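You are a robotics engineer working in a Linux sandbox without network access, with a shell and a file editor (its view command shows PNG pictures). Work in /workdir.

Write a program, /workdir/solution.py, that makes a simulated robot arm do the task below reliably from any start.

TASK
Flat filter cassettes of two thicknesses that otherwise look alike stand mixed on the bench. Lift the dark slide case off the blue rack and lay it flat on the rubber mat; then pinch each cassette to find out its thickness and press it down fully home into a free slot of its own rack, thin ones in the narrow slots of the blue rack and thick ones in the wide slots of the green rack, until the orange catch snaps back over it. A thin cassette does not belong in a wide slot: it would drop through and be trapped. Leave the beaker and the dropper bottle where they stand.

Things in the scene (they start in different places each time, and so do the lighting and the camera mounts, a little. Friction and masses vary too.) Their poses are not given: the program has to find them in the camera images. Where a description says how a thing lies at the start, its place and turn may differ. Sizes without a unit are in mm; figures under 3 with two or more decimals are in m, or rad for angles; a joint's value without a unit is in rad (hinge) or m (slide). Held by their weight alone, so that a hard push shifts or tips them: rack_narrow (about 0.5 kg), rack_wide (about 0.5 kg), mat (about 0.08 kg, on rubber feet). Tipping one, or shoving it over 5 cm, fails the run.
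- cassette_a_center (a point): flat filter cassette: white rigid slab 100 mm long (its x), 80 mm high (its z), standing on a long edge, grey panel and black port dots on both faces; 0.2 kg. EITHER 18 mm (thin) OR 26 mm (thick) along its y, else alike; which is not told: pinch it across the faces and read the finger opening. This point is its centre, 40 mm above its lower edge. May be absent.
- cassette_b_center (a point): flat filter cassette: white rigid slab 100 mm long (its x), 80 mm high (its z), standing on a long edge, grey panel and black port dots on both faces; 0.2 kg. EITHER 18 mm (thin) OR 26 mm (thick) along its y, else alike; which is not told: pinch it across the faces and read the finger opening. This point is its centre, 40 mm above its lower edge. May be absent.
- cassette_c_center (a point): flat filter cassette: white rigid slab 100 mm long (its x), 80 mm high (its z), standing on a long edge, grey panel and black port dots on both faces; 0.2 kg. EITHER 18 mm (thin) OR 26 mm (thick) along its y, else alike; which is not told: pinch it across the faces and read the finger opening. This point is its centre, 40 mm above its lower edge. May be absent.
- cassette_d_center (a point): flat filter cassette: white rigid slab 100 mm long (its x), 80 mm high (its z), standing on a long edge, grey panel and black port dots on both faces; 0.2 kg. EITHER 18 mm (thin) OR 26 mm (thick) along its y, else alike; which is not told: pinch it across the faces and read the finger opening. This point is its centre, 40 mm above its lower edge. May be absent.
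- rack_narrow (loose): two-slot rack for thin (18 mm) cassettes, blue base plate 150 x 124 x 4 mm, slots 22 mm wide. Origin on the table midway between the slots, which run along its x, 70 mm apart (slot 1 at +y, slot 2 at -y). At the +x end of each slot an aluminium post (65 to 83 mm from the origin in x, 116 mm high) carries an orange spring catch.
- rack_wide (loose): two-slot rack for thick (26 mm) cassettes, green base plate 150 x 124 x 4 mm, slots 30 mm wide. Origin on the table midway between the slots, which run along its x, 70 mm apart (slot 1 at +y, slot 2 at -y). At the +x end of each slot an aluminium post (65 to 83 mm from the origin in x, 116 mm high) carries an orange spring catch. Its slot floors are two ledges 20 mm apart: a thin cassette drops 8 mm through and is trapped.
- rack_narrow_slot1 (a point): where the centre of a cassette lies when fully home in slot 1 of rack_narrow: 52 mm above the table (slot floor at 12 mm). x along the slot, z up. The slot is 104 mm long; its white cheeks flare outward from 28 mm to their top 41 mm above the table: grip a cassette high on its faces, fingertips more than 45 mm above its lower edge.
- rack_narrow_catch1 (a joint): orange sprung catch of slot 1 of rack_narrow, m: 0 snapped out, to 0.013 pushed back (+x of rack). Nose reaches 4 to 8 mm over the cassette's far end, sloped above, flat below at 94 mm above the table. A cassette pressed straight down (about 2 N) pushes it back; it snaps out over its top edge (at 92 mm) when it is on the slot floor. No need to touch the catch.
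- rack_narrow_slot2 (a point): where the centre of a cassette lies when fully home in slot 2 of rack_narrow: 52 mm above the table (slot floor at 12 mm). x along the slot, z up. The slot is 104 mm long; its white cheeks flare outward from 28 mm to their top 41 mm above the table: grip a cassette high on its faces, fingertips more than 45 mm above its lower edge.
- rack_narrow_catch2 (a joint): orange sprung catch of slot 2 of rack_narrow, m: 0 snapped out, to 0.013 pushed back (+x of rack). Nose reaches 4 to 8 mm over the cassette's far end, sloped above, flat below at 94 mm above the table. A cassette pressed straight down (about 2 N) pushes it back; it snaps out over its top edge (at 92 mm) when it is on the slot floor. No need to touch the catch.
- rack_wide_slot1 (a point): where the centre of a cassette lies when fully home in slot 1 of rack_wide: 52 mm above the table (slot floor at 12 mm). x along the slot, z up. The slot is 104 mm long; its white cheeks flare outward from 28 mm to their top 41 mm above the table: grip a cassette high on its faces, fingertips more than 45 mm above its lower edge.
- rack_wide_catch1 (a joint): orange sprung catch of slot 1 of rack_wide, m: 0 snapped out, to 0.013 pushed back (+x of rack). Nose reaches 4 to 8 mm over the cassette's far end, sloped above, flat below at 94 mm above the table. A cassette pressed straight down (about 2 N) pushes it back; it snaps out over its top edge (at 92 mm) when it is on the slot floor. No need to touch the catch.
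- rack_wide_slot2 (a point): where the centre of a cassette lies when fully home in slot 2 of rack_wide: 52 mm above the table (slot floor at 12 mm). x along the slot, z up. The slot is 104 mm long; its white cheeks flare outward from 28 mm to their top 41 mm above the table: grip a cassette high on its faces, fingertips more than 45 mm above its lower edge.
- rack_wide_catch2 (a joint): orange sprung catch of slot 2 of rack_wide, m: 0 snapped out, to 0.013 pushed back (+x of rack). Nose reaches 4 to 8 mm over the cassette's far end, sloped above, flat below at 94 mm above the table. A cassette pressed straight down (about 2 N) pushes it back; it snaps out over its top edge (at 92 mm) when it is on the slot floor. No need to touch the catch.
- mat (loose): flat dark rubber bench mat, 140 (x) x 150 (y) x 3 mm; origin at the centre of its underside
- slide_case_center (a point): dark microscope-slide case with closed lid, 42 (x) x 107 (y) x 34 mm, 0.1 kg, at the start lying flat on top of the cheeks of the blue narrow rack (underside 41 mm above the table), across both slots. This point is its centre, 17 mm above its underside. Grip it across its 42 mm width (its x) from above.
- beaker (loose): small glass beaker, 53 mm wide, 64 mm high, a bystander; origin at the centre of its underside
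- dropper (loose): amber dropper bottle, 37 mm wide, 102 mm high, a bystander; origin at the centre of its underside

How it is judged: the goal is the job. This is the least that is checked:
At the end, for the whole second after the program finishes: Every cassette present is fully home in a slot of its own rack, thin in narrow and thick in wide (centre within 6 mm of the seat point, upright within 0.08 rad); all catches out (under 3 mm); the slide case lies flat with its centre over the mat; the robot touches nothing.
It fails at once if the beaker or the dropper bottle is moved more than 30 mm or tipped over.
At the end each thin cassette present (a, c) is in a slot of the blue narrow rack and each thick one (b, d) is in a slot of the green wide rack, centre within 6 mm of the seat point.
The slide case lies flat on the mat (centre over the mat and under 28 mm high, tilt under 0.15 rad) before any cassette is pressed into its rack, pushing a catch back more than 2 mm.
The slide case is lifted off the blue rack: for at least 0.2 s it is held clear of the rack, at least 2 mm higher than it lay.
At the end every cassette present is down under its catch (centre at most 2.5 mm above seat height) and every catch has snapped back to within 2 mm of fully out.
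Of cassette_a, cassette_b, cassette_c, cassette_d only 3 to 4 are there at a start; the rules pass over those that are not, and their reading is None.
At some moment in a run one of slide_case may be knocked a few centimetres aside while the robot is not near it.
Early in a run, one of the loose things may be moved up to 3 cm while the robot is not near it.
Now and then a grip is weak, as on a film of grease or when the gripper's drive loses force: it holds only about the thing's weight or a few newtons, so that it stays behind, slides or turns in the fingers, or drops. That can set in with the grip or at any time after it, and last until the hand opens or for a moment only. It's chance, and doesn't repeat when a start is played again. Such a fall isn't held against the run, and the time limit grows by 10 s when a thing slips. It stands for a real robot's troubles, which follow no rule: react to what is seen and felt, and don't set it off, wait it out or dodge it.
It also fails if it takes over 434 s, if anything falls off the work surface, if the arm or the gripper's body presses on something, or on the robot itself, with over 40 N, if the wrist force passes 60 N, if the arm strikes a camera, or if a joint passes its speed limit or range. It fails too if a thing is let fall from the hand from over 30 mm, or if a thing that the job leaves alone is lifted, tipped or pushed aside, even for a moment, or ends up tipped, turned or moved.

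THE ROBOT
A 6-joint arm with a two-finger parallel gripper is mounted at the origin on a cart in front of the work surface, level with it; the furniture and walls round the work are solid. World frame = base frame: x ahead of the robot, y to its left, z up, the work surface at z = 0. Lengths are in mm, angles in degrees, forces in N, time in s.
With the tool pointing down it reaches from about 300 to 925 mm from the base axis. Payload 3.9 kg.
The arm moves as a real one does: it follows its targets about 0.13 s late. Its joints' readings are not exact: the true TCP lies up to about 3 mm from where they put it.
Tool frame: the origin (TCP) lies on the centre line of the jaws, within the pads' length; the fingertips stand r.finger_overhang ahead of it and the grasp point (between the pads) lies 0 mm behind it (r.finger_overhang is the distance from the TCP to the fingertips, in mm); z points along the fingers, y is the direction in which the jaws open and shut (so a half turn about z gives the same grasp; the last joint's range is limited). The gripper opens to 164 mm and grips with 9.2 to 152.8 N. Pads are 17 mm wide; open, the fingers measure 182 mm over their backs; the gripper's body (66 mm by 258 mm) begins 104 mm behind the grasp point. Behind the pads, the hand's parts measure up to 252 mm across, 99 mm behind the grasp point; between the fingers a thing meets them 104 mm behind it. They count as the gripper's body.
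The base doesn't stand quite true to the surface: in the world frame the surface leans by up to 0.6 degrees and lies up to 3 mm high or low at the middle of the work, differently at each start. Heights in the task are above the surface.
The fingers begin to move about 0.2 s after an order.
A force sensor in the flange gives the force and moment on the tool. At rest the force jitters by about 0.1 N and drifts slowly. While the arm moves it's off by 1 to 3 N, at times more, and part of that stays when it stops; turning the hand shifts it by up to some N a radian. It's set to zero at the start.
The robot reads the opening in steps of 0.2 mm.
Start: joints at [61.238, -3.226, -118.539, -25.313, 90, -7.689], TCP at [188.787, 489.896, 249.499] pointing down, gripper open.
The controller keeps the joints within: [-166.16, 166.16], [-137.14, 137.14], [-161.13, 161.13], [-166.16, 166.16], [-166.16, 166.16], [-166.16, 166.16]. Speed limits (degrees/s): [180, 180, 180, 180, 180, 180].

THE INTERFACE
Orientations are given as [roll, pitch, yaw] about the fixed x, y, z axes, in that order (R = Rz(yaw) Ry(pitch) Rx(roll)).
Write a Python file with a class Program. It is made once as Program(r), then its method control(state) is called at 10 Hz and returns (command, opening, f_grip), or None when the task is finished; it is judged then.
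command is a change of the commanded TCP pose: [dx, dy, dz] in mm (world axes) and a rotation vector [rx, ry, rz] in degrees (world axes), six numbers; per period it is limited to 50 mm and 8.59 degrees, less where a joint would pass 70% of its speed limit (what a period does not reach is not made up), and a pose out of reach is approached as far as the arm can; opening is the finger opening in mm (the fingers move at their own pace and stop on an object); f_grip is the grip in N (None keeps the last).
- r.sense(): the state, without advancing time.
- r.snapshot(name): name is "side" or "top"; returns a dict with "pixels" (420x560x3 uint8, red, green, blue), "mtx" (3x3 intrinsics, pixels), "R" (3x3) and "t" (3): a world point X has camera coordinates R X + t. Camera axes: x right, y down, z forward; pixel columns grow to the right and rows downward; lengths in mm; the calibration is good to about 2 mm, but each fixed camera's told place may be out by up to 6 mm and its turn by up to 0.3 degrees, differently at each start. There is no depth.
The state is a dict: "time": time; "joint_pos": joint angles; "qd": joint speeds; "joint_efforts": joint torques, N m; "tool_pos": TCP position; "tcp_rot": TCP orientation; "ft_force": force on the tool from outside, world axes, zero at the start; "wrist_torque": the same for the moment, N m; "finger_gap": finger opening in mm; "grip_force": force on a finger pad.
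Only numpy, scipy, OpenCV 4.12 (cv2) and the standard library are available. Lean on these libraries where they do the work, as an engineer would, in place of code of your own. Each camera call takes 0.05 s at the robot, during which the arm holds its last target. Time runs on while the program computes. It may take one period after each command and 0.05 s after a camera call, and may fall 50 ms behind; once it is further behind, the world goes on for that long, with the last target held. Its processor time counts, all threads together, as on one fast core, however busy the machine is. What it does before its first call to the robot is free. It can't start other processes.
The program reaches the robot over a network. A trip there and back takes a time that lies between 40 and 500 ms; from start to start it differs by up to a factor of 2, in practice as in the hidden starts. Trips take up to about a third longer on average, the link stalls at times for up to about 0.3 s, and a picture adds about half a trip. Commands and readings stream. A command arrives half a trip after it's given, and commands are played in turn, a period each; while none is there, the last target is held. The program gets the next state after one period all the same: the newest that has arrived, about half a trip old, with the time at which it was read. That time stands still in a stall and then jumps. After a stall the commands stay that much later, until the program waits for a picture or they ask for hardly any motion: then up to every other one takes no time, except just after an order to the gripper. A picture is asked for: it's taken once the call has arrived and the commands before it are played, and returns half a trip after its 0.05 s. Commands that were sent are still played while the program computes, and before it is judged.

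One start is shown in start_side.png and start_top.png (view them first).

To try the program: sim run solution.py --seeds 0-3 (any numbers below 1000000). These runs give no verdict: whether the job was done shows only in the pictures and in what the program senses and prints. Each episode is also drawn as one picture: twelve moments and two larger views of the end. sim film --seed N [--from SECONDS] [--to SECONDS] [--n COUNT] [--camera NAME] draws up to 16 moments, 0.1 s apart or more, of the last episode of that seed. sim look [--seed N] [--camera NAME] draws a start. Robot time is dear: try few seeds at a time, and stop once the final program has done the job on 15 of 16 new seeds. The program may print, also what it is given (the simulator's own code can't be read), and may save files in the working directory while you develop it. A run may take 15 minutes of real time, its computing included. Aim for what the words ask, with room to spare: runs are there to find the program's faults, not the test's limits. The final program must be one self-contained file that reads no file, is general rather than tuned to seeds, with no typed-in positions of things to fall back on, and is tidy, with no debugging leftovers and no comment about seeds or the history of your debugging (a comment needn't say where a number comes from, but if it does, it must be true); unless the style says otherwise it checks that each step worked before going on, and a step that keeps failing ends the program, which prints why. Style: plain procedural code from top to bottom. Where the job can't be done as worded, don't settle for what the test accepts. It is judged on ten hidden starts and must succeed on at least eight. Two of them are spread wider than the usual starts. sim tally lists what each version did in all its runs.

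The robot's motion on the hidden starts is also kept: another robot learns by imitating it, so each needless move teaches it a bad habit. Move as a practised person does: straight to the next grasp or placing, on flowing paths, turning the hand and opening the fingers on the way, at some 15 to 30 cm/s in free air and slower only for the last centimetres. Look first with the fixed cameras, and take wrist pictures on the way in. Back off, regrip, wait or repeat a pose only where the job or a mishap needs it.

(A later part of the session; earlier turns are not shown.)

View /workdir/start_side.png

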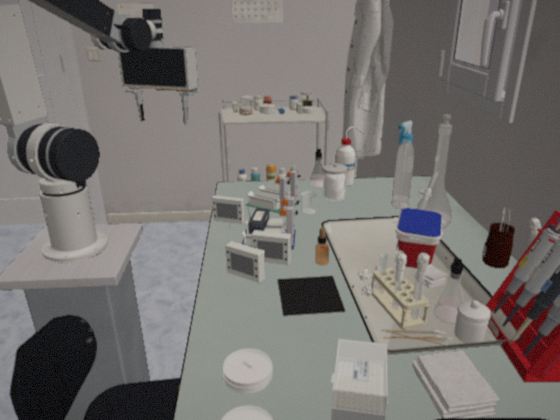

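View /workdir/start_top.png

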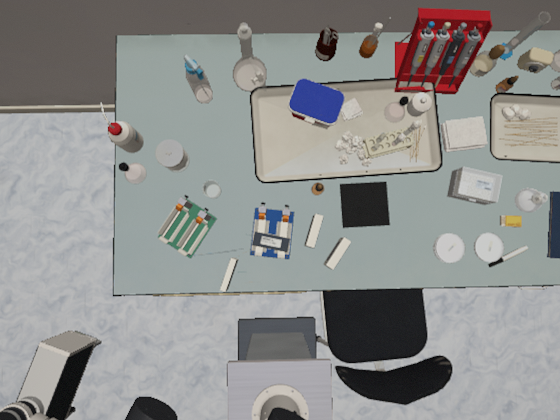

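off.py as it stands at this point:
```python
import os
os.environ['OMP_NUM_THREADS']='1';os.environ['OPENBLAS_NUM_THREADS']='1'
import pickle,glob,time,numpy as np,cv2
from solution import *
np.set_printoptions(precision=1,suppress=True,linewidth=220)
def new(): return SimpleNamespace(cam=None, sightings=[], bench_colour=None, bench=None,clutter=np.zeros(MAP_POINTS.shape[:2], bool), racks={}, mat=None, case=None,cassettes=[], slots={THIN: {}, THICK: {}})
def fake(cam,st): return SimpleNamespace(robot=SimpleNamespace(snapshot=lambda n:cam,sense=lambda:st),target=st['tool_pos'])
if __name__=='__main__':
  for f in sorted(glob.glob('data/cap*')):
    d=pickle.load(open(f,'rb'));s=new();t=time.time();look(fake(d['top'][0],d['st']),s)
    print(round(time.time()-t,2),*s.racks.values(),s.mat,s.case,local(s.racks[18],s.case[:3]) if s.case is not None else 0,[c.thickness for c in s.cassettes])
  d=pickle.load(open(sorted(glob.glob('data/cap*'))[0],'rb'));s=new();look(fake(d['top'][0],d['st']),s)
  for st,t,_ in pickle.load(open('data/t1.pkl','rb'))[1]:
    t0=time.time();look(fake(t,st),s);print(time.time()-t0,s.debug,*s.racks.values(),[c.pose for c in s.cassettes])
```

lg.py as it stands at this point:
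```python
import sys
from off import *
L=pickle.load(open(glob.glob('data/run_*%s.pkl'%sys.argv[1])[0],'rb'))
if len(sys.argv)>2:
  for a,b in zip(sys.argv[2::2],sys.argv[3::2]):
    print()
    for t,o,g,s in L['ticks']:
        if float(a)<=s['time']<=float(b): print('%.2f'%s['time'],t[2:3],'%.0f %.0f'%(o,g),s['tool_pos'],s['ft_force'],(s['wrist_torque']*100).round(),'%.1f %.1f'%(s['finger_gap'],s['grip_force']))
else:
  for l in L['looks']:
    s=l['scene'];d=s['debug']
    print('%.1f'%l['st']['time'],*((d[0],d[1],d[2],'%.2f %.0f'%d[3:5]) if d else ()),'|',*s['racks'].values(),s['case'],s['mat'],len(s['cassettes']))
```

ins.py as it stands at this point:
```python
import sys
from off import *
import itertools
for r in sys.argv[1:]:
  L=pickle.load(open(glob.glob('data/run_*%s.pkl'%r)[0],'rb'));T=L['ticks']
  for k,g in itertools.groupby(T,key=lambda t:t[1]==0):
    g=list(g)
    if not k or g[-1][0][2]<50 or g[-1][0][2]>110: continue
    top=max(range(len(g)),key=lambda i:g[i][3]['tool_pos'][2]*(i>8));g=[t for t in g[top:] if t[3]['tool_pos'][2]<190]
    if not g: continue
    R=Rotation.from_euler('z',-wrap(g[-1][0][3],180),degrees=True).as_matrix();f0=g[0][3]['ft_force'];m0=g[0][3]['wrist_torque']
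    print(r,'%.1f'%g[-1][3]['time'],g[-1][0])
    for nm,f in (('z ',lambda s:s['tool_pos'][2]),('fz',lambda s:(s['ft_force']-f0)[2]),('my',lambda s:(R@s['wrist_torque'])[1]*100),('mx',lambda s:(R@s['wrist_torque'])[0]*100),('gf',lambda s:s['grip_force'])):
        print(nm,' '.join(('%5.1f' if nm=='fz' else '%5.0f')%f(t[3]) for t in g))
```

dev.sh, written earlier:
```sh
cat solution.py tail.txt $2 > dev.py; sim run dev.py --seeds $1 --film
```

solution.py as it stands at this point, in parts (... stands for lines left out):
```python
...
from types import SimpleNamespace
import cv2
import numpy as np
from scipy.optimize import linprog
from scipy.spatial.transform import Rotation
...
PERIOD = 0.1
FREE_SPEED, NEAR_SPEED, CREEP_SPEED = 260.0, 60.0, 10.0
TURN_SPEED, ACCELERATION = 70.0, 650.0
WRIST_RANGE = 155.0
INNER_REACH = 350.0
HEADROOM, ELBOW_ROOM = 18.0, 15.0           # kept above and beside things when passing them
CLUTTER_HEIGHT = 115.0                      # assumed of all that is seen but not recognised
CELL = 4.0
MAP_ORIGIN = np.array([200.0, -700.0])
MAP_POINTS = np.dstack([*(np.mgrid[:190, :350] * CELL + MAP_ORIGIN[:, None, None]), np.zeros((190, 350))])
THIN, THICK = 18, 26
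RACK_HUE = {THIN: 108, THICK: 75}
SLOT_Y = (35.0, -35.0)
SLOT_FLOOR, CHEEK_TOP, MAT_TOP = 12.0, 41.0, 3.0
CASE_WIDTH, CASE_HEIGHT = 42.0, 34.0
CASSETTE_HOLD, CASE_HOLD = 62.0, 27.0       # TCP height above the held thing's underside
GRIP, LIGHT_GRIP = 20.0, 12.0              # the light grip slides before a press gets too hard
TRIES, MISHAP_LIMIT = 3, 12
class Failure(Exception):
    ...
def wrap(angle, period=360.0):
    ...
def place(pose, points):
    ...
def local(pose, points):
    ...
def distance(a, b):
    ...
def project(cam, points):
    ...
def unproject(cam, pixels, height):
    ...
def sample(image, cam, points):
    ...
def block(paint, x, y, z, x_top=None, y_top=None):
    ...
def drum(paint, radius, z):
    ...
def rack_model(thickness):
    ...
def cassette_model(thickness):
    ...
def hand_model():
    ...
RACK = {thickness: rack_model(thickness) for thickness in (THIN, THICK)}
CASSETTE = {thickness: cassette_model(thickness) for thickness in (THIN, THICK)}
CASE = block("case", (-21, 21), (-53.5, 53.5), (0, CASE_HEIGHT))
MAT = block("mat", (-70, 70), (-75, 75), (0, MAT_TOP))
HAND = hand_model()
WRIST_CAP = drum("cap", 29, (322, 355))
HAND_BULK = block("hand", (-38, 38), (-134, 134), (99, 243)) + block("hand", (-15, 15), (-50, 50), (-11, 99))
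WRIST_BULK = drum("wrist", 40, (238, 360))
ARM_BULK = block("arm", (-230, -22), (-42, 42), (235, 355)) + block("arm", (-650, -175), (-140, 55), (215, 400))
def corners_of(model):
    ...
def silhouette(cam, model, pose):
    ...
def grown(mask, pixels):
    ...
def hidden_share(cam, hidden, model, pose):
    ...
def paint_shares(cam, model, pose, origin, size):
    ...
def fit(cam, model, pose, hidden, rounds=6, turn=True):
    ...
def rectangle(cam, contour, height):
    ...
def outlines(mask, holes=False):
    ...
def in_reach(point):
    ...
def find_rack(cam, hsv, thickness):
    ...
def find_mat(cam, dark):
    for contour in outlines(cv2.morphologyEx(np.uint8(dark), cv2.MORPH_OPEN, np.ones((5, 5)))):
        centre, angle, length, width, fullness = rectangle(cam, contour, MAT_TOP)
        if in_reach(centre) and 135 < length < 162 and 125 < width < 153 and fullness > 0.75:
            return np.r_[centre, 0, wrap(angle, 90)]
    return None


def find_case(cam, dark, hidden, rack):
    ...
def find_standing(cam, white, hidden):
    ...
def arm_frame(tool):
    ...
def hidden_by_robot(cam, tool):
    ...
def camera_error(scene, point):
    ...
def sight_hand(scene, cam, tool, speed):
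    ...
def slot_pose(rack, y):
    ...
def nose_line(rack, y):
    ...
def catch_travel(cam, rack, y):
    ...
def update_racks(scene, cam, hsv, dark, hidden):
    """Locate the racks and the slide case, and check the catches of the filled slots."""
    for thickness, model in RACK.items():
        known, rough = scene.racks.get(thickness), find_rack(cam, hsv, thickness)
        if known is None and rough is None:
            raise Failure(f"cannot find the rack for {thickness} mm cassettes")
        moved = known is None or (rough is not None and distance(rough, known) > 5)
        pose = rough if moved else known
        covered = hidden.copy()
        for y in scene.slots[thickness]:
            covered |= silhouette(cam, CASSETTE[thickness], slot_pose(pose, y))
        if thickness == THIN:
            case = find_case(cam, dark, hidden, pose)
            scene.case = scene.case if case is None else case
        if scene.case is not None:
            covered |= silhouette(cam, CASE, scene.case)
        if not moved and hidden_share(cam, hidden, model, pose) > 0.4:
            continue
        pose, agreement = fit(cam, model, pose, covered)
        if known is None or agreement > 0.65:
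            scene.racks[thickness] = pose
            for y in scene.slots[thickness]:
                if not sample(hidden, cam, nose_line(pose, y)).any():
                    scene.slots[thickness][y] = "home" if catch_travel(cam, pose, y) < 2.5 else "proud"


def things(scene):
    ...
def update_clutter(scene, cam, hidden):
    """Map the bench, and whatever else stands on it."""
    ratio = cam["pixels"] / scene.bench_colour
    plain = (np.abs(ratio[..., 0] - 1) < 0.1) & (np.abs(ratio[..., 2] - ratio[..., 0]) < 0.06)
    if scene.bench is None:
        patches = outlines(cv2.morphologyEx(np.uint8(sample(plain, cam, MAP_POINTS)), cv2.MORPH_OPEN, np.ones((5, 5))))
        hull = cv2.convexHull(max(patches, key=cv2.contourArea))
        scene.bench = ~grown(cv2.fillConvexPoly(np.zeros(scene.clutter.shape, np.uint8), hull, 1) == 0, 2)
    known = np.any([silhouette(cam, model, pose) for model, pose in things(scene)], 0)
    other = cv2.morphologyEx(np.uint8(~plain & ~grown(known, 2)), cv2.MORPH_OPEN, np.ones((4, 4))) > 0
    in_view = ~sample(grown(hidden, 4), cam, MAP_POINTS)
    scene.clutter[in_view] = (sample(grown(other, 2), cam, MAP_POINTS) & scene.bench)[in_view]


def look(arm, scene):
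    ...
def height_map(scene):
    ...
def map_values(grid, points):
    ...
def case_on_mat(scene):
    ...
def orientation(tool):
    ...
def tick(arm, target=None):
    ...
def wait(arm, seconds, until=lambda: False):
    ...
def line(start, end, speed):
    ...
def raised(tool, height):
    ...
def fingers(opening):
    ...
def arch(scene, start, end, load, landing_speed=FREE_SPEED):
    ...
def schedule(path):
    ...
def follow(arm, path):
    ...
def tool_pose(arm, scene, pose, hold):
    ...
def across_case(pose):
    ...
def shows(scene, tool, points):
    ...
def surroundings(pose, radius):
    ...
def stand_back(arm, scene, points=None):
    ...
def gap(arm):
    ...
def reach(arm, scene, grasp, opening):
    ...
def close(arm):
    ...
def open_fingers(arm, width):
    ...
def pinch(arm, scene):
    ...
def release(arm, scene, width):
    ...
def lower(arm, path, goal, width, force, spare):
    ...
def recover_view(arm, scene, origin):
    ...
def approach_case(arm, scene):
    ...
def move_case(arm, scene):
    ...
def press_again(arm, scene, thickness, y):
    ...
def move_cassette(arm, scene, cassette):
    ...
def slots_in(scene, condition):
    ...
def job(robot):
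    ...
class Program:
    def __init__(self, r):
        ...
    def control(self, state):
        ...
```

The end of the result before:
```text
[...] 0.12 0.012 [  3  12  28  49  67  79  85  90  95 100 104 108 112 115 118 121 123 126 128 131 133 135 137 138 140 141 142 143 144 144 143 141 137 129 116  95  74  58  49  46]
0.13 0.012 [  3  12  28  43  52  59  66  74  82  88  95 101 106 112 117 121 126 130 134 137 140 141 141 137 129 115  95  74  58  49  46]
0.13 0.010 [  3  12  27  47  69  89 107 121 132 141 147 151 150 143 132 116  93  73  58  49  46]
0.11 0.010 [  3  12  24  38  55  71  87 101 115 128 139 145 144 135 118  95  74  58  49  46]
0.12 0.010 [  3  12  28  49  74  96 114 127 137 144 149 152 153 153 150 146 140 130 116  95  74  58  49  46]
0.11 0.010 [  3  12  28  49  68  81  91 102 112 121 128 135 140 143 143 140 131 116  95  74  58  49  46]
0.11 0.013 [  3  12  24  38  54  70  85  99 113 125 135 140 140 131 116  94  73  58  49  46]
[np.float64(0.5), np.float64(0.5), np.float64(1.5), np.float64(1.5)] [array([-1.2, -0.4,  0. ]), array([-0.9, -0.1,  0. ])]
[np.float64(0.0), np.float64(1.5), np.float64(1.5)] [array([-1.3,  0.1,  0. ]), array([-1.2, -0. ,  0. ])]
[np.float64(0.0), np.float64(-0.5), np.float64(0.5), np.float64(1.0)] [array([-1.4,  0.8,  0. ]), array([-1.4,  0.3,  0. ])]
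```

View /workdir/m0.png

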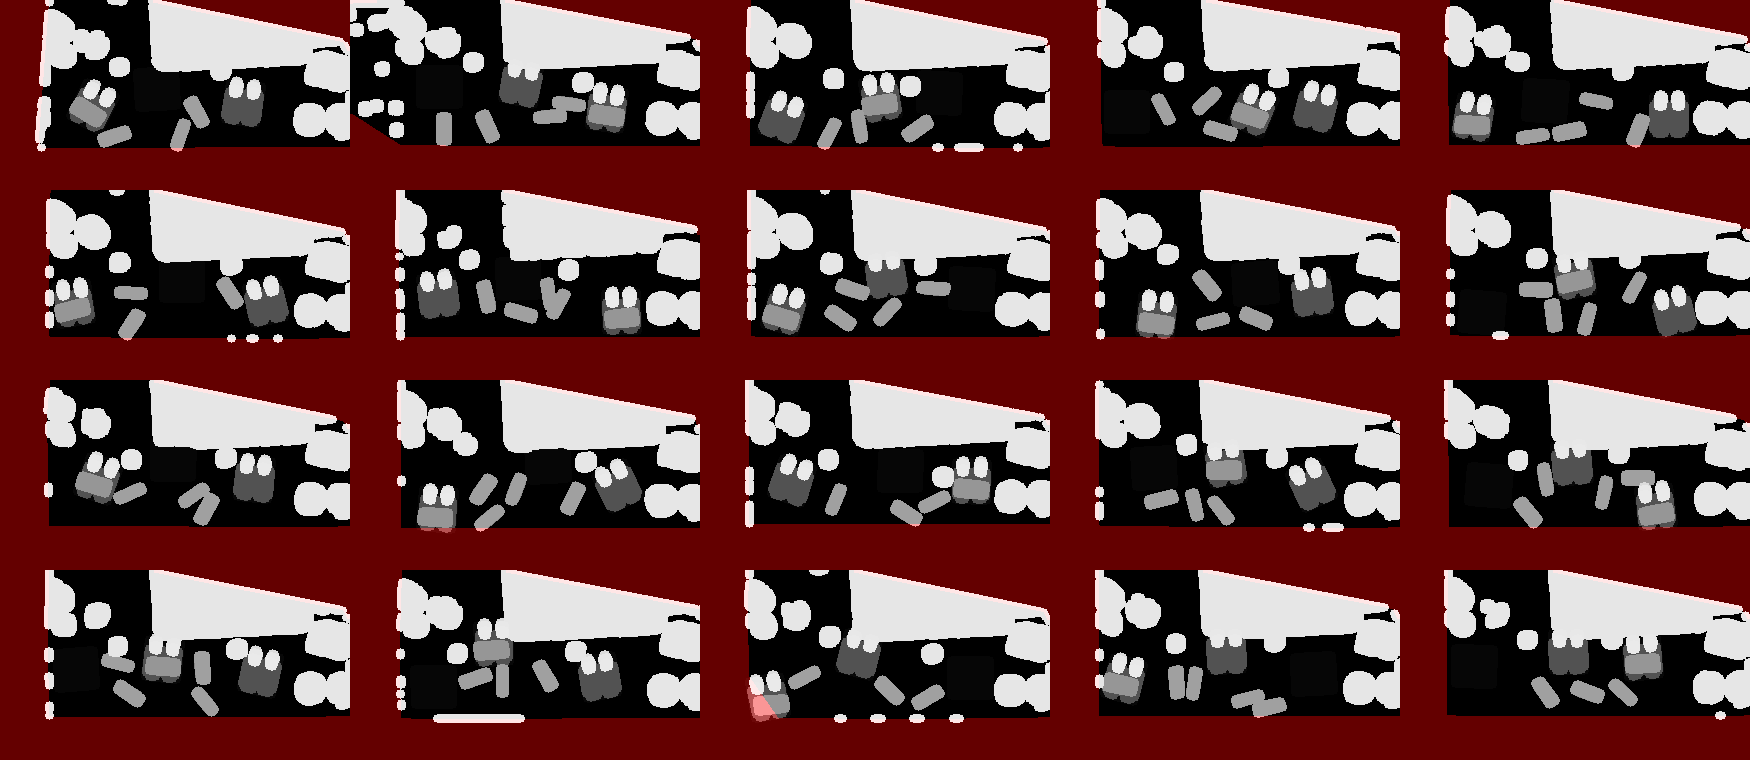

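```bash
cd /workdir; python3 - <<'E'
s=open('solution.py').read()
s=s.replace('cv2.MORPH_OPEN, np.ones((5, 5))))\n        hull','cv2.MORPH_OPEN, np.ones((9, 9))))\n        hull').replace('hull, 1) == 0, 2)','hull, 1) == 0, 3)').replace('catch_travel(cam, pose, y) < 2.5','catch_travel(cam, pose, y) < 3')
open('solution.py','w').write(s)
E
cat > bk.py <<'E'
from off import *
for f in sorted(glob.glob('data/cap*')):
    d=pickle.load(open(f,'rb'));s=new();c=d['top'][0];look(fake(c,d['st']),s)
    r=cv2.blur(c['pixels'][...,0]/s.bench_colour[0],(5,5));n,lab,st,ce=cv2.connectedComponentsWithStats(np.uint8(s.clutter))
    for i in range(1,n):
        p=ce[i][::-1]*CELL+MAP_ORIGIN
        if 500<p[0]<720 and 100<p[1]<300: print(p,st[i,4],sample(r,c,MAP_POINTS)[lab==i].max().round(2))
E
python3 bk.py; sh dev.sh 6-11
```

```text
[690.  220.3] 142 1.18
[708.5 204.7] 151 1.18
[643.2 163.4] 159 1.2
[669.9 201.8] 137 1.2
[711.9 227. ] 187 1.18
[667.5 219.9] 160 1.2
[679.  220.4] 146 1.18
[663.7 172.7] 186 1.19
[700.7 228. ] 158 1.2
[684.2 150.5] 160 1.2
[639.1 171.9] 152 1.17
[700.6 236.5] 208 1.18
[639.1 184.4] 160 1.18
[698.9 150.8] 156 1.2
[636.5 225.5] 142 1.18
[652.3 226.8] 146 1.18
[623.5 268. ] 153 1.18
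[691.3 179. ] 173 1.19
[663.7 194.2] 140 1.18
[678.3 188.1] 145 1.18
seed 6: ran (52.35 s, 1.09 s of it while the program computed)
  peaks (forces smoothed over 0.04 s; joint_speed as a share of its limit): {'wrist_N': 24.14, 'joint_speed': 0.41}
  printed:
    [11.6] case 41.664 2.818653007539126
    [20.4] cassette 18 18.011 0.9022473063008789
    [28.7] cassette 18 18.011 0.8107860828755236
    [37.8] cassette 26 25.823 1.0636095167610051
    [44.7] cassette 26 25.823 16.661948356206693
    [44.9] the cassette did not stop at the slot floor: pressing again
    [50.2] done: all cassettes are home
    [50.2] data/run_15819085788.pkl
seed 7: ran (48.2 s, 0.88 s of it while the program computed)
  peaks (forces smoothed over 0.04 s; joint_speed as a share of its limit): {'wrist_N': 25.87, 'joint_speed': 0.45}
  printed:
    [10.2] case 41.664 -inf
    [19.4] cassette 26 25.823 -2.6248572489768094
    [24.7] cassette 26 25.823 None
    [24.7] the cassette is not in the fingers
    [34.0] cassette 26 25.823 -0.603516967615505
    [43.1] cassette 18 17.794 2.6471063617325683
    [45.8] done: all cassettes are home
    [45.8] data/run_15818453297.pkl
seed 8: ran (50.51 s, 0.91 s of it while the program computed)
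  peaks (forces smoothed over 0.04 s; joint_speed as a share of its limit): {'wrist_N': 27.69, 'joint_speed': 0.37}
  printed:
    [10.9] case 41.664 1.5508207833952383
    [20.2] cassette 18 18.011 0.5058091860787215
    [28.8] cassette 26 25.823 4.404066085163805
    [37.3] cassette 26 26.039999999999996 0.3246699701358722
    [47.1] cassette 18 18.011 -inf
    [48.8] done: all cassettes are home
    [48.8] data/run_15823538480.pkl
seed 9: ran (51.12 s, 0.91 s of it while the program computed)
  peaks (forces smoothed over 0.04 s; joint_speed as a share of its limit): {'wrist_N': 24.07, 'joint_speed': 0.42}
  printed:
    [9.5] case 41.664 0.570143200227502
    [18.5] cassette 26 25.823 3.356232610664904
    [27.0] cassette 18 17.794 -inf
    [27.2] the cassette did not stop at the slot floor: pressing again
    [38.5] cassette 26 26.039999999999996 3.003722036653116
    [46.8] cassette 18 17.794 -0.09374425721992452
    [49.0] done: all cassettes are home
    [49.0] data/run_15820207435.pkl
seed 10: ran (41.26 s, 0.74 s of it while the program computed)
  peaks (forces smoothed over 0.04 s; joint_speed as a share of its limit): {'wrist_N': 23.91, 'joint_speed': 0.35}
  printed:
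    [9.1] case 41.664 -0.7445481621054917
    [17.2] cassette 18 17.794 2.032247667229356
    [27.2] cassette 26 25.823 -0.2902257547619058
    [36.4] cassette 18 17.794 1.2581277072748094
    [39.0] done: all cassettes are home
    [39.0] data/run_15873579851.pkl
seed 11: ran (47.98 s, 1.02 s of it while the program computed)
  peaks (forces smoothed over 0.04 s; joint_speed as a share of its limit): {'wrist_N': 22.2, 'joint_speed': 0.45}
  printed:
    [8.6] case 41.664 3.1267940676157053
    [17.5] cassette 18 17.794 -0.7571827650798326
    [26.2] cassette 26 26.039999999999996 2.4827586668627504
    [33.9] cassette 26 25.823 1.898351552743435
    [43.3] cassette 18 18.011 0.08555258029579704
    [45.8] done: all cassettes are home
    [45.8] data/run_15893454572.pkl
seed 6 drawn, picture: /workdir/pics/film_34_6.png
seed 7 drawn, picture: /workdir/pics/film_34_7.png
seed 8 drawn, picture: /workdir/pics/film_34_8.png
seed 9 drawn, picture: /workdir/pics/film_34_9.png
seed 10 drawn, picture: /workdir/pics/film_34_10.png
seed 11 drawn, picture: /workdir/pics/film_34_11.png
6 run
```

```bash
cd /workdir; python3 lg.py 5788 40.5 45.5; python3 lg.py 3297 8 11.3 23 25;  python3 ins.py 8480 7435 | tail -48 | cut -c1-230; cat > ends.py <<'E'
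import sys,cv2,numpy as np
ims=[]
for f in sys.argv[1:]:
    a=cv2.imread(f);im=np.hstack([a[675+140:675+330,110:480],a[675+150:675+340,780:1000]]);cv2.putText(im,f[5:-4],(3,185),0,.45,(0,255,255));ims.append(im)
ims+=[ims[0]*0]*(len(ims)%2)
cv2.imwrite('m0.png',cv2.resize(np.vstack([np.hstack(ims[i:i+2]) for i in range(0,len(ims),2)]),None,fx=1.6,fy=1.6,interpolation=cv2.INTER_CUBIC))
E
python3 ends.py pics/film_34_*
```

View /workdir/m0.png

```text

40.51 [62.] 46 12 [534.6 156.9 110.6] [ 3.1 -5.2  1.3] [-26.  -8.  14.] 46.0 0.0
40.58 [62.] 0 20 [534.3 155.  101.7] [ 2.5 -3.9  0.6] [-17.  -6.  14.] 46.0 0.0
40.68 [62.] 0 20 [534.3 154.3  90. ] [ 2.7 -4.4  0.5] [-14.  -9.  15.] 46.0 0.0
41.51 [62.] 0 20 [534.  154.   62.8] [ 1.6 -3.9  3. ] [-18.  16.  13.] 25.8 19.9
41.57 [65.2] 0 20 [534.  154.   62.8] [ 1.5 -3.4  3.7] [-19.  19.  14.] 25.8 19.9
41.67 [74.5] 0 20 [534.1 153.9  62.8] [ 1.5 -3.9  4.2] [-15.  23.  14.] 25.8 19.9
41.77 [90.1] 0 20 [534.1 154.   62.8] [ 1.4 -3.3  5. ] [-14.  23.  14.] 25.8 19.9
41.91 [111.9] 0 20 [534.1 154.   62.8] [ 1.3 -3.5  5.7] [-13.  31.  14.] 25.8 19.9
42.01 [134.5] 0 20 [532.7 153.6  63.2] [ 2.8 -3.7 -3. ] [-10. -14.  14.] 25.8 19.9
42.11 [154.6] 0 20 [532.  153.5  69. ] [ 2.2 -3.7 -3.3] [-9. -7. 13.] 25.8 19.9
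42.22 [169.5] 0 20 [532.8 153.6  82. ] [ 2.4 -3.9 -2.1] [-11. -14.  12.] 25.8 19.9
42.32 [181.] 0 20 [532.6 153.6  97. ] [ 2.5 -3.7 -3. ] [-12.  -7.  15.] 25.8 19.9
42.38 [190.] 0 20 [533.  154.  110.3] [ 3.8 -4.  -2.2] [-19. -13.  15.] 25.8 19.9
42.46 [197.1] 0 20 [533.4 157.1 126.5] [ 2.3 -6.6 -1.4] [-38. -11.  13.] 25.8 19.9
42.57 [202.6] 0 20 [533.5 170.  148.3] [ 3.1 -4.6 -1.8] [-28. -12.  15.] 25.8 19.9
42.72 [206.4] 0 20 [532.8 198.9 171.2] [ 3.8 -4.3 -1. ] [-17.  -9.  14.] 25.8 19.9
42.81 [208.1] 0 20 [532.2 219.6 181.4] [ 3.5 -4.2 -2.9] [-12. -14.  15.] 25.8 19.9
42.92 [207.1] 0 20 [531.6 245.4 191.6] [ 2.6 -4.3 -0.1] [-16.  -9.  16.] 25.8 20.0
43.02 [202.9] 0 20 [530.9 269.5 198.4] [ 3.1 -1.5 -0.6] [11. -7. 15.] 25.8 20.0
43.12 [194.8] 0 20 [530.2 291.8 203.1] [ 2.  -4.5 -0.6] [-19.  -8.  14.] 25.8 20.0
43.22 [181.6] 0 20 [529.6 315.9 206.4] [ 2.2 -3.3 -0.8] [-10.  -9.  15.] 25.8 20.0
43.29 [166.9] 0 20 [529.2 333.7 207.7] [ 2.7 -4.2 -1.1] [-6. -9. 16.] 25.8 20.0
43.40 [152.2] 0 20 [528.4 355.8 206.7] [ 3.7 -2.4 -0.9] [ 1. -9. 15.] 25.8 20.0
43.52 [137.5] 0 20 [527.5 371.5 200.5] [ 2.2 -2.7 -0.8] [ 6. -6. 15.] 25.8 20.0
43.59 [122.8] 0 20 [528.  375.6 195.5] [ 3.  -2.5 -0. ] [  4. -13.  16.] 25.8 20.0
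43.59 [111.2] 0 20 [528.  375.6 195.5] [ 3.  -2.5 -0. ] [  4. -13.  16.] 25.8 20.0
43.82 [105.4] 0 20 [528.2 377.9 167.1] [ 2.3 -4.  -0.3] [-17.  11.  15.] 25.8 20.0
43.91 [101.] 0 20 [528.2 378.  153.8] [ 2.6 -3.6 -0.7] [-14.  -2.  14.] 25.8 20.0
44.01 [96.6] 0 20 [528.  377.8 141. ] [ 2.5 -4.2 -0.7] [-16.  -4.  15.] 25.8 20.0
44.11 [92.2] 0 20 [528.3 378.  129.1] [ 1.9 -3.8 -0.7] [-15.  13.  14.] 25.8 20.0
44.18 [87.8] 0 20 [528.  377.8 119.6] [ 2.4 -4.4 -1.3] [-17.  15.  14.] 25.8 20.0
44.28 [83.4] 0 12 [527.8 377.8 110.5] [ 1.6 -3.4 -2.4] [-13.  13.  15.] 25.8 20.0
44.42 [79.] 0 12 [527.7 378.1 103.2] [ 1.6 -4.  -0.9] [-15.  15.  14.] 25.8 20.0
44.50 [76.3] 0 12 [528.4 378.5 100.2] [ 4.3 -4.   6.2] [-41. -24.  20.] 25.8 20.0
44.62 [75.4] 0 12 [529.2 379.   95.6] [ 5.1 -3.3  7.7] [-11. -48.  15.] 25.8 20.0
44.73 [74.4] 0 12 [528.7 378.7  90.7] [ 1.9 -5.4 17.6] [-49.   1.  18.] 26.0 12.0
44.82 [74.4] 44 12 [530.2 379.6  88.6] [ 1.7 -6.4 22.1] [-104.   28.   12.] 26.0 12.0
44.92 [74.4] 44 12 [530.7 379.7  85. ] [ 2.9 -6.6 21.4] [-101.  -21.   13.] 26.0 12.0

8.02 [43.8] 0 20 [555.6 -42.1 122.9] [-0.9  1.   0.4] [ 1.  0. -0.] 41.7 20.0
8.12 [39.4] 0 12 [564.3 -63.3 112. ] [-1.5  1.2 -0.6] [-2.  2. -0.] 41.7 20.0
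8.21 [35.] 0 12 [571.9 -81.8 100.1] [-0.8  0.7 -0.2] [-8. -3.  1.] 41.7 20.0
8.31 [32.3] 0 12 [578.9 -99.2  85.2] [-0.5 -0.5 -0.7] [-16.  -6.   0.] 41.7 20.0
8.43 [31.4] 0 12 [ 583.8 -112.4   67.6] [-0.4  0.  -1.6] [-17.  -6.   1.] 41.7 20.0
8.53 [30.4] 0 12 [ 585.7 -117.4   55.5] [-1.   0.8 -1.7] [-7.  2. -2.] 41.7 20.0
8.62 [29.4] 0 12 [ 587.5 -119.4   48. ] [-0.6  1.  -0.8] [-3. -2.  1.] 41.9 12.0
8.68 [28.4] 0 12 [ 587.8 -119.8   45.1] [-0.8  1.1 -0.9] [1. 0. 0.] 41.9 12.0
8.78 [27.4] 0 12 [ 587.8 -120.2   40. ] [-0.7  0.6 -0.6] [ 1.  0. -1.] 41.9 12.0
8.92 [26.5] 0 12 [ 587.5 -120.4   34.6] [-0.7  0.8 -1.3] [ 2.  0. -1.] 41.9 12.0
8.97 [25.5] 0 12 [ 587.5 -120.4   33.3] [-0.3  1.4 -0.9] [ 3. -0. -0.] 41.9 12.0
9.07 [24.5] 0 12 [ 587.5 -120.6   32. ] [-0.7  1.7 -0.7] [ 3.  1. -1.] 41.9 12.0
9.23 [23.5] 0 12 [ 587.4 -120.6   30.3] [-1.   1.3 -0.8] [ 2.  1. -0.] 41.9 12.0
9.32 [22.5] 0 12 [ 587.5 -120.7   29.4] [-0.8  1.  -0.7] [ 2.  2. -1.] 41.9 12.0
9.43 [21.6] 0 12 [ 587.4 -120.7   28.4] [-2.3  0.8  1.2] [ 0. 37.  1.] 41.9 12.0
9.53 [21.] 0 12 [ 587.5 -120.7   27.4] [-2.8  0.7  1.6] [-0. 35.  1.] 41.9 12.0
9.61 [21.] 0 12 [ 587.4 -120.7   26.6] [-2.3  1.6  1.7] [ 1. 36. -1.] 41.7 12.0
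9.71 [21.] 0 12 [ 587.4 -120.7   25.5] [-2.5  1.   1.5] [-0. 37.  0.] 41.7 12.0
9.81 [21.] 0 12 [ 587.4 -120.7   24.6] [-2.   0.6  1.3] [ 1. 31.  0.] 41.4 12.0
9.91 [21.] 0 12 [ 587.4 -120.7   23.6] [-2.   0.9  1.8] [-1. 34.  1.] 41.2 12.0
10.01 [21.] 0 12 [ 587.3 -120.7   22.6] [-0.9  1.4  0.5] [ 2.  9. -1.] 41.0 12.4
10.07 [21.] 0 12 [ 587.5 -120.7   22.2] [-0.5  1.   1. ] [ 5.  1. -1.] 41.0 12.4
10.17 [21.] 0 12 [ 587.4 -120.7   21.7] [-1.3  0.8  1.3] [ 1. 20. -0.] 41.0 12.0
10.22 [21.] 0 12 [ 587.4 -120.7   21.6] [-1.9  1.3  1. ] [ 1. 19.  0.] 41.0 12.0
10.32 [21.] 60 12 [ 587.4 -120.7   21.5] [-1.7  1.1  1. ] [ 0. 19.  1.] 41.0 12.0
10.47 [21.] 60 12 [ 587.4 -120.7   21.5] [-1.6  1.3  1.1] [ 0. 16.  1.] 41.0 12.0

23.68 [62.] 0 20 [ 447.2 -124.9   62.8] [ 0.6  0.1 -2.2] [ -3. -32.   3.] 25.8 20.4
23.77 [65.2] 0 20 [ 447.2 -124.9   62.7] [ 0.4 -0.5  1.6] [-13. -17.   2.] 25.8 20.0
23.88 [74.7] 0 20 [ 447.2 -124.9   62.7] [ 0.5 -0.4  1.3] [-13. -22.   2.] 25.8 20.0
23.98 [90.1] 0 20 [ 447.2 -124.9   62.7] [ 0.4 -0.5  1.3] [-14. -22.   3.] 25.8 20.0
24.08 [102.6] 0 20 [ 447.2 -124.9   62.7] [ 0.1 -0.5  1.2] [-16. -23.   3.] 25.8 20.0
24.18 [111.9] 0 20 [ 447.  -124.7   62.7] [ 1.  -0.7 -1. ] [-12. -24.  -1.] 25.8 20.0
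24.27 [122.2] 0 20 [ 445.7 -124.1   63.2] [ 0.1  0.  -1.8] [-3. -5. -1.] 25.8 20.0
24.37 [133.7] 0 20 [ 445.4 -124.    66.1] [-0.3 -0.2 -3.2] [-2. -0.  1.] 25.8 20.0
24.47 [144.6] 0 20 [ 445.7 -124.1   75.1] [-0.3 -1.  -3. ] [-3.  2.  0.] 25.8 20.0
24.56 [154.7] 0 20 [ 446.1 -124.3   87.2] [-0.5  0.1 -1.6] [ 0.  2. -0.] 25.6 20.0
24.66 [164.2] 0 20 [ 447.1 -125.2   99.8] [-0.1  0.4  0.7] [ 8. -1.  1.] 6.3 0.0
24.78 [164.5] 44 20 [ 450.1 -132.5  112.7] [-0.7  1.2  0. ] [12.  4. -0.] 0.4 0.0
24.85 [165.7] 44 20 [ 453.1 -140.2  119.6] [-0.9  1.9 -0.1] [12.  4.  1.] 0.4 0.0
24.95 [167.5] 44 20 [ 459.2 -156.   130.6] [0.  0.3 0.4] [5. 0. 1.] 0.4 0.0
8480 28.8 [604.3  -9.7  69.6   8.5   0. ]
z    179   160   152   141   128   115   108   100    97    93    87    82    79    78
fz   0.0   0.4  -0.2  -0.1  -0.4  -1.4  -0.3   0.1   0.6   5.7  -0.2   0.3   4.8  18.8
my    -2    32    32    28    24    27    25    27   -18   -55   -38     7    22   135
mx    -2    -3    -1    -1    -2    -1    -1    -2    -0    21    -4    -3    -1    53
gf    20    20    20    20    20    20    20    20    20    20    12    12    12    12
8480 37.3 [615.2 -78.7  66.6   8.4   0. ]
z    184   169   152   137   122   112   110   106    98    91    88    83    80    77    77    76    75    74
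fz   0.0  -0.8   0.2  -0.6  -0.9  -1.3  -1.5  -0.4  -0.6  -0.3  -0.0  -0.1  -0.1  -0.7  -0.1   0.3   8.5  12.2
my    -1    -1    37    33    29    31    30    31    29    29    28    27    28    24    21    -0    53    94
mx    -4    -3    -1    -2    -3    -0    -1    -2    -1    -2    -1    -1    -2     1    -1    -2   -21   -40
gf    20    20    20    20    20    20    20    20    20    12    12    12    12    12    12    12    12    12
8480 47.1 [478.9 396.7  65.  -13.4   0. ]
z    165   150   135   124   119   110   102    99    94    90    83    79    77    76    75    74    73    72    71    70    69    69    68    66    66    66
fz   0.0   0.0  -0.8  -1.6  -1.6  -1.1  -0.6  -0.2  -1.3   0.7  -0.1  -0.1   2.4   2.4   2.6   2.3   2.1   1.8   2.3   2.0   1.8   2.4   2.5   2.1   2.1   2.3
my    37    50    33    30    34    30    29    29    28    18    -1   -24    -1    -0    -1    -2    -0    -1    -1    -1    -1    -0    -1    -1    -2    -1
mx    -2     0     1     1    -0     0     0    -1     1    53    34    19    -1     1     6    10    16    24    26    29    32    34    37    44    42    40
gf    20    20    20    20    20    20    20    20    20    12    12    12    12    12    12    12    12    12    12    12    12    12    12    12    12    12
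7435 18.5 [ 446.9 -368.    70.5   13.6    0. ]
z    182   177   152   137   125   113   107   102    97    94    89    84    82    77    77
fz   0.0  -0.4  -0.8  -0.6  -0.1  -1.3  -0.6   0.2   3.3   4.5  -0.2   0.5   0.4   7.9  18.5
my     0    -2    30    -1    -2    -3    -2    -1   -25   -36   -32   -37   -39    23    63
mx    -3    -1    -2    -3    -2    -2    -1    -1    24    22     1    -3    -4    34   140
gf    20    20    20    20    20    20    20    20    20    12    12    12    12    12    12
7435 27.0 [606.9 -39.8  65.    8.8   0. ]
z    177   162   146   130   122   112   105   100    95    91    86    83    79    78    76    75    74    73    72    72    70    69    68    68    66    66    66    66    66
fz   0.0   1.1   0.2  -0.9  -1.0  -0.7  -0.3   0.7   0.8   4.2  -0.1   2.0   2.3   2.2   2.9   2.7   2.3   2.4   2.7   2.5   2.7   2.8   2.6   3.0   2.3   2.5   2.4   2.4   2.9
my    -1    29    26    -4    -4    -3    -3    -3   -40   -56   -31    -9    -5    -3    -3    -3    -4    -4    -4    -3    -3    -3    -3    -4    -3    -4    -2    -1    -1
mx     2     1     0    -1    -0    -1    -1     1     0     6     2     3     6    -2    -1     3     1    -2    -3    -4    -8   -10   -13    -9   -14   -19   -18   -17   -18
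gf    20    20    20    20    20    20    20    20    20    12    12     5     5     5     5     5     5     5     5     5     5     5     5     5     5     5     5     5     5
7435 29.8 [606.5 -39.8  80.    8.8   0. ]
z     86
fz   0.0
my    79
mx    27
gf    12
7435 38.5 [ 467.5 -435.7   69.5   13.2    0. ]
z    185   170   157   144   129   118   110   103    99    95    90    85    82    78    77    77
fz   0.0  -0.7  -1.4  -1.7  -1.8  -3.5  -3.0  -1.9  -1.9  -1.7  -1.2  -1.2  -2.2  -2.1   6.9  10.9
my    -4    25    40    32    28    28    27    26    25    25    24    25    23    -5    25    28
mx    -5    -2    -4    -2    -1    -1    -1    -3    -1    -2   -11   -17   -29   -19    55    84
gf    20    20    20    20    20    20    20    20    20    20    12    12    12    12    12    12
7435 46.8 [596.6  27.7  67.5  10.1   0. ]
z    186   179   159   145   138   124   108   104   101    97    90    86    82    78    76    75    75    74    74
fz   0.0  -1.1  -0.7  -1.0  -1.2  -2.4  -2.3  -1.3  -1.3  -1.4   0.2  -1.6  -1.1  -1.6  -1.0  -1.5  -1.3   6.3  15.3
my   -11    -5    33    35    29    28    24    26    26    25   -12     5    -1    -9   -12   -14   -17    58   139
mx     1     0    -0     0    -2     1    -1    -0    -1     1    12    20    19    12     3     7     5    30    53
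gf    20    20    20    20    20    20    20    20    20    20    12    12    12    12    12    12    12    12    12
```

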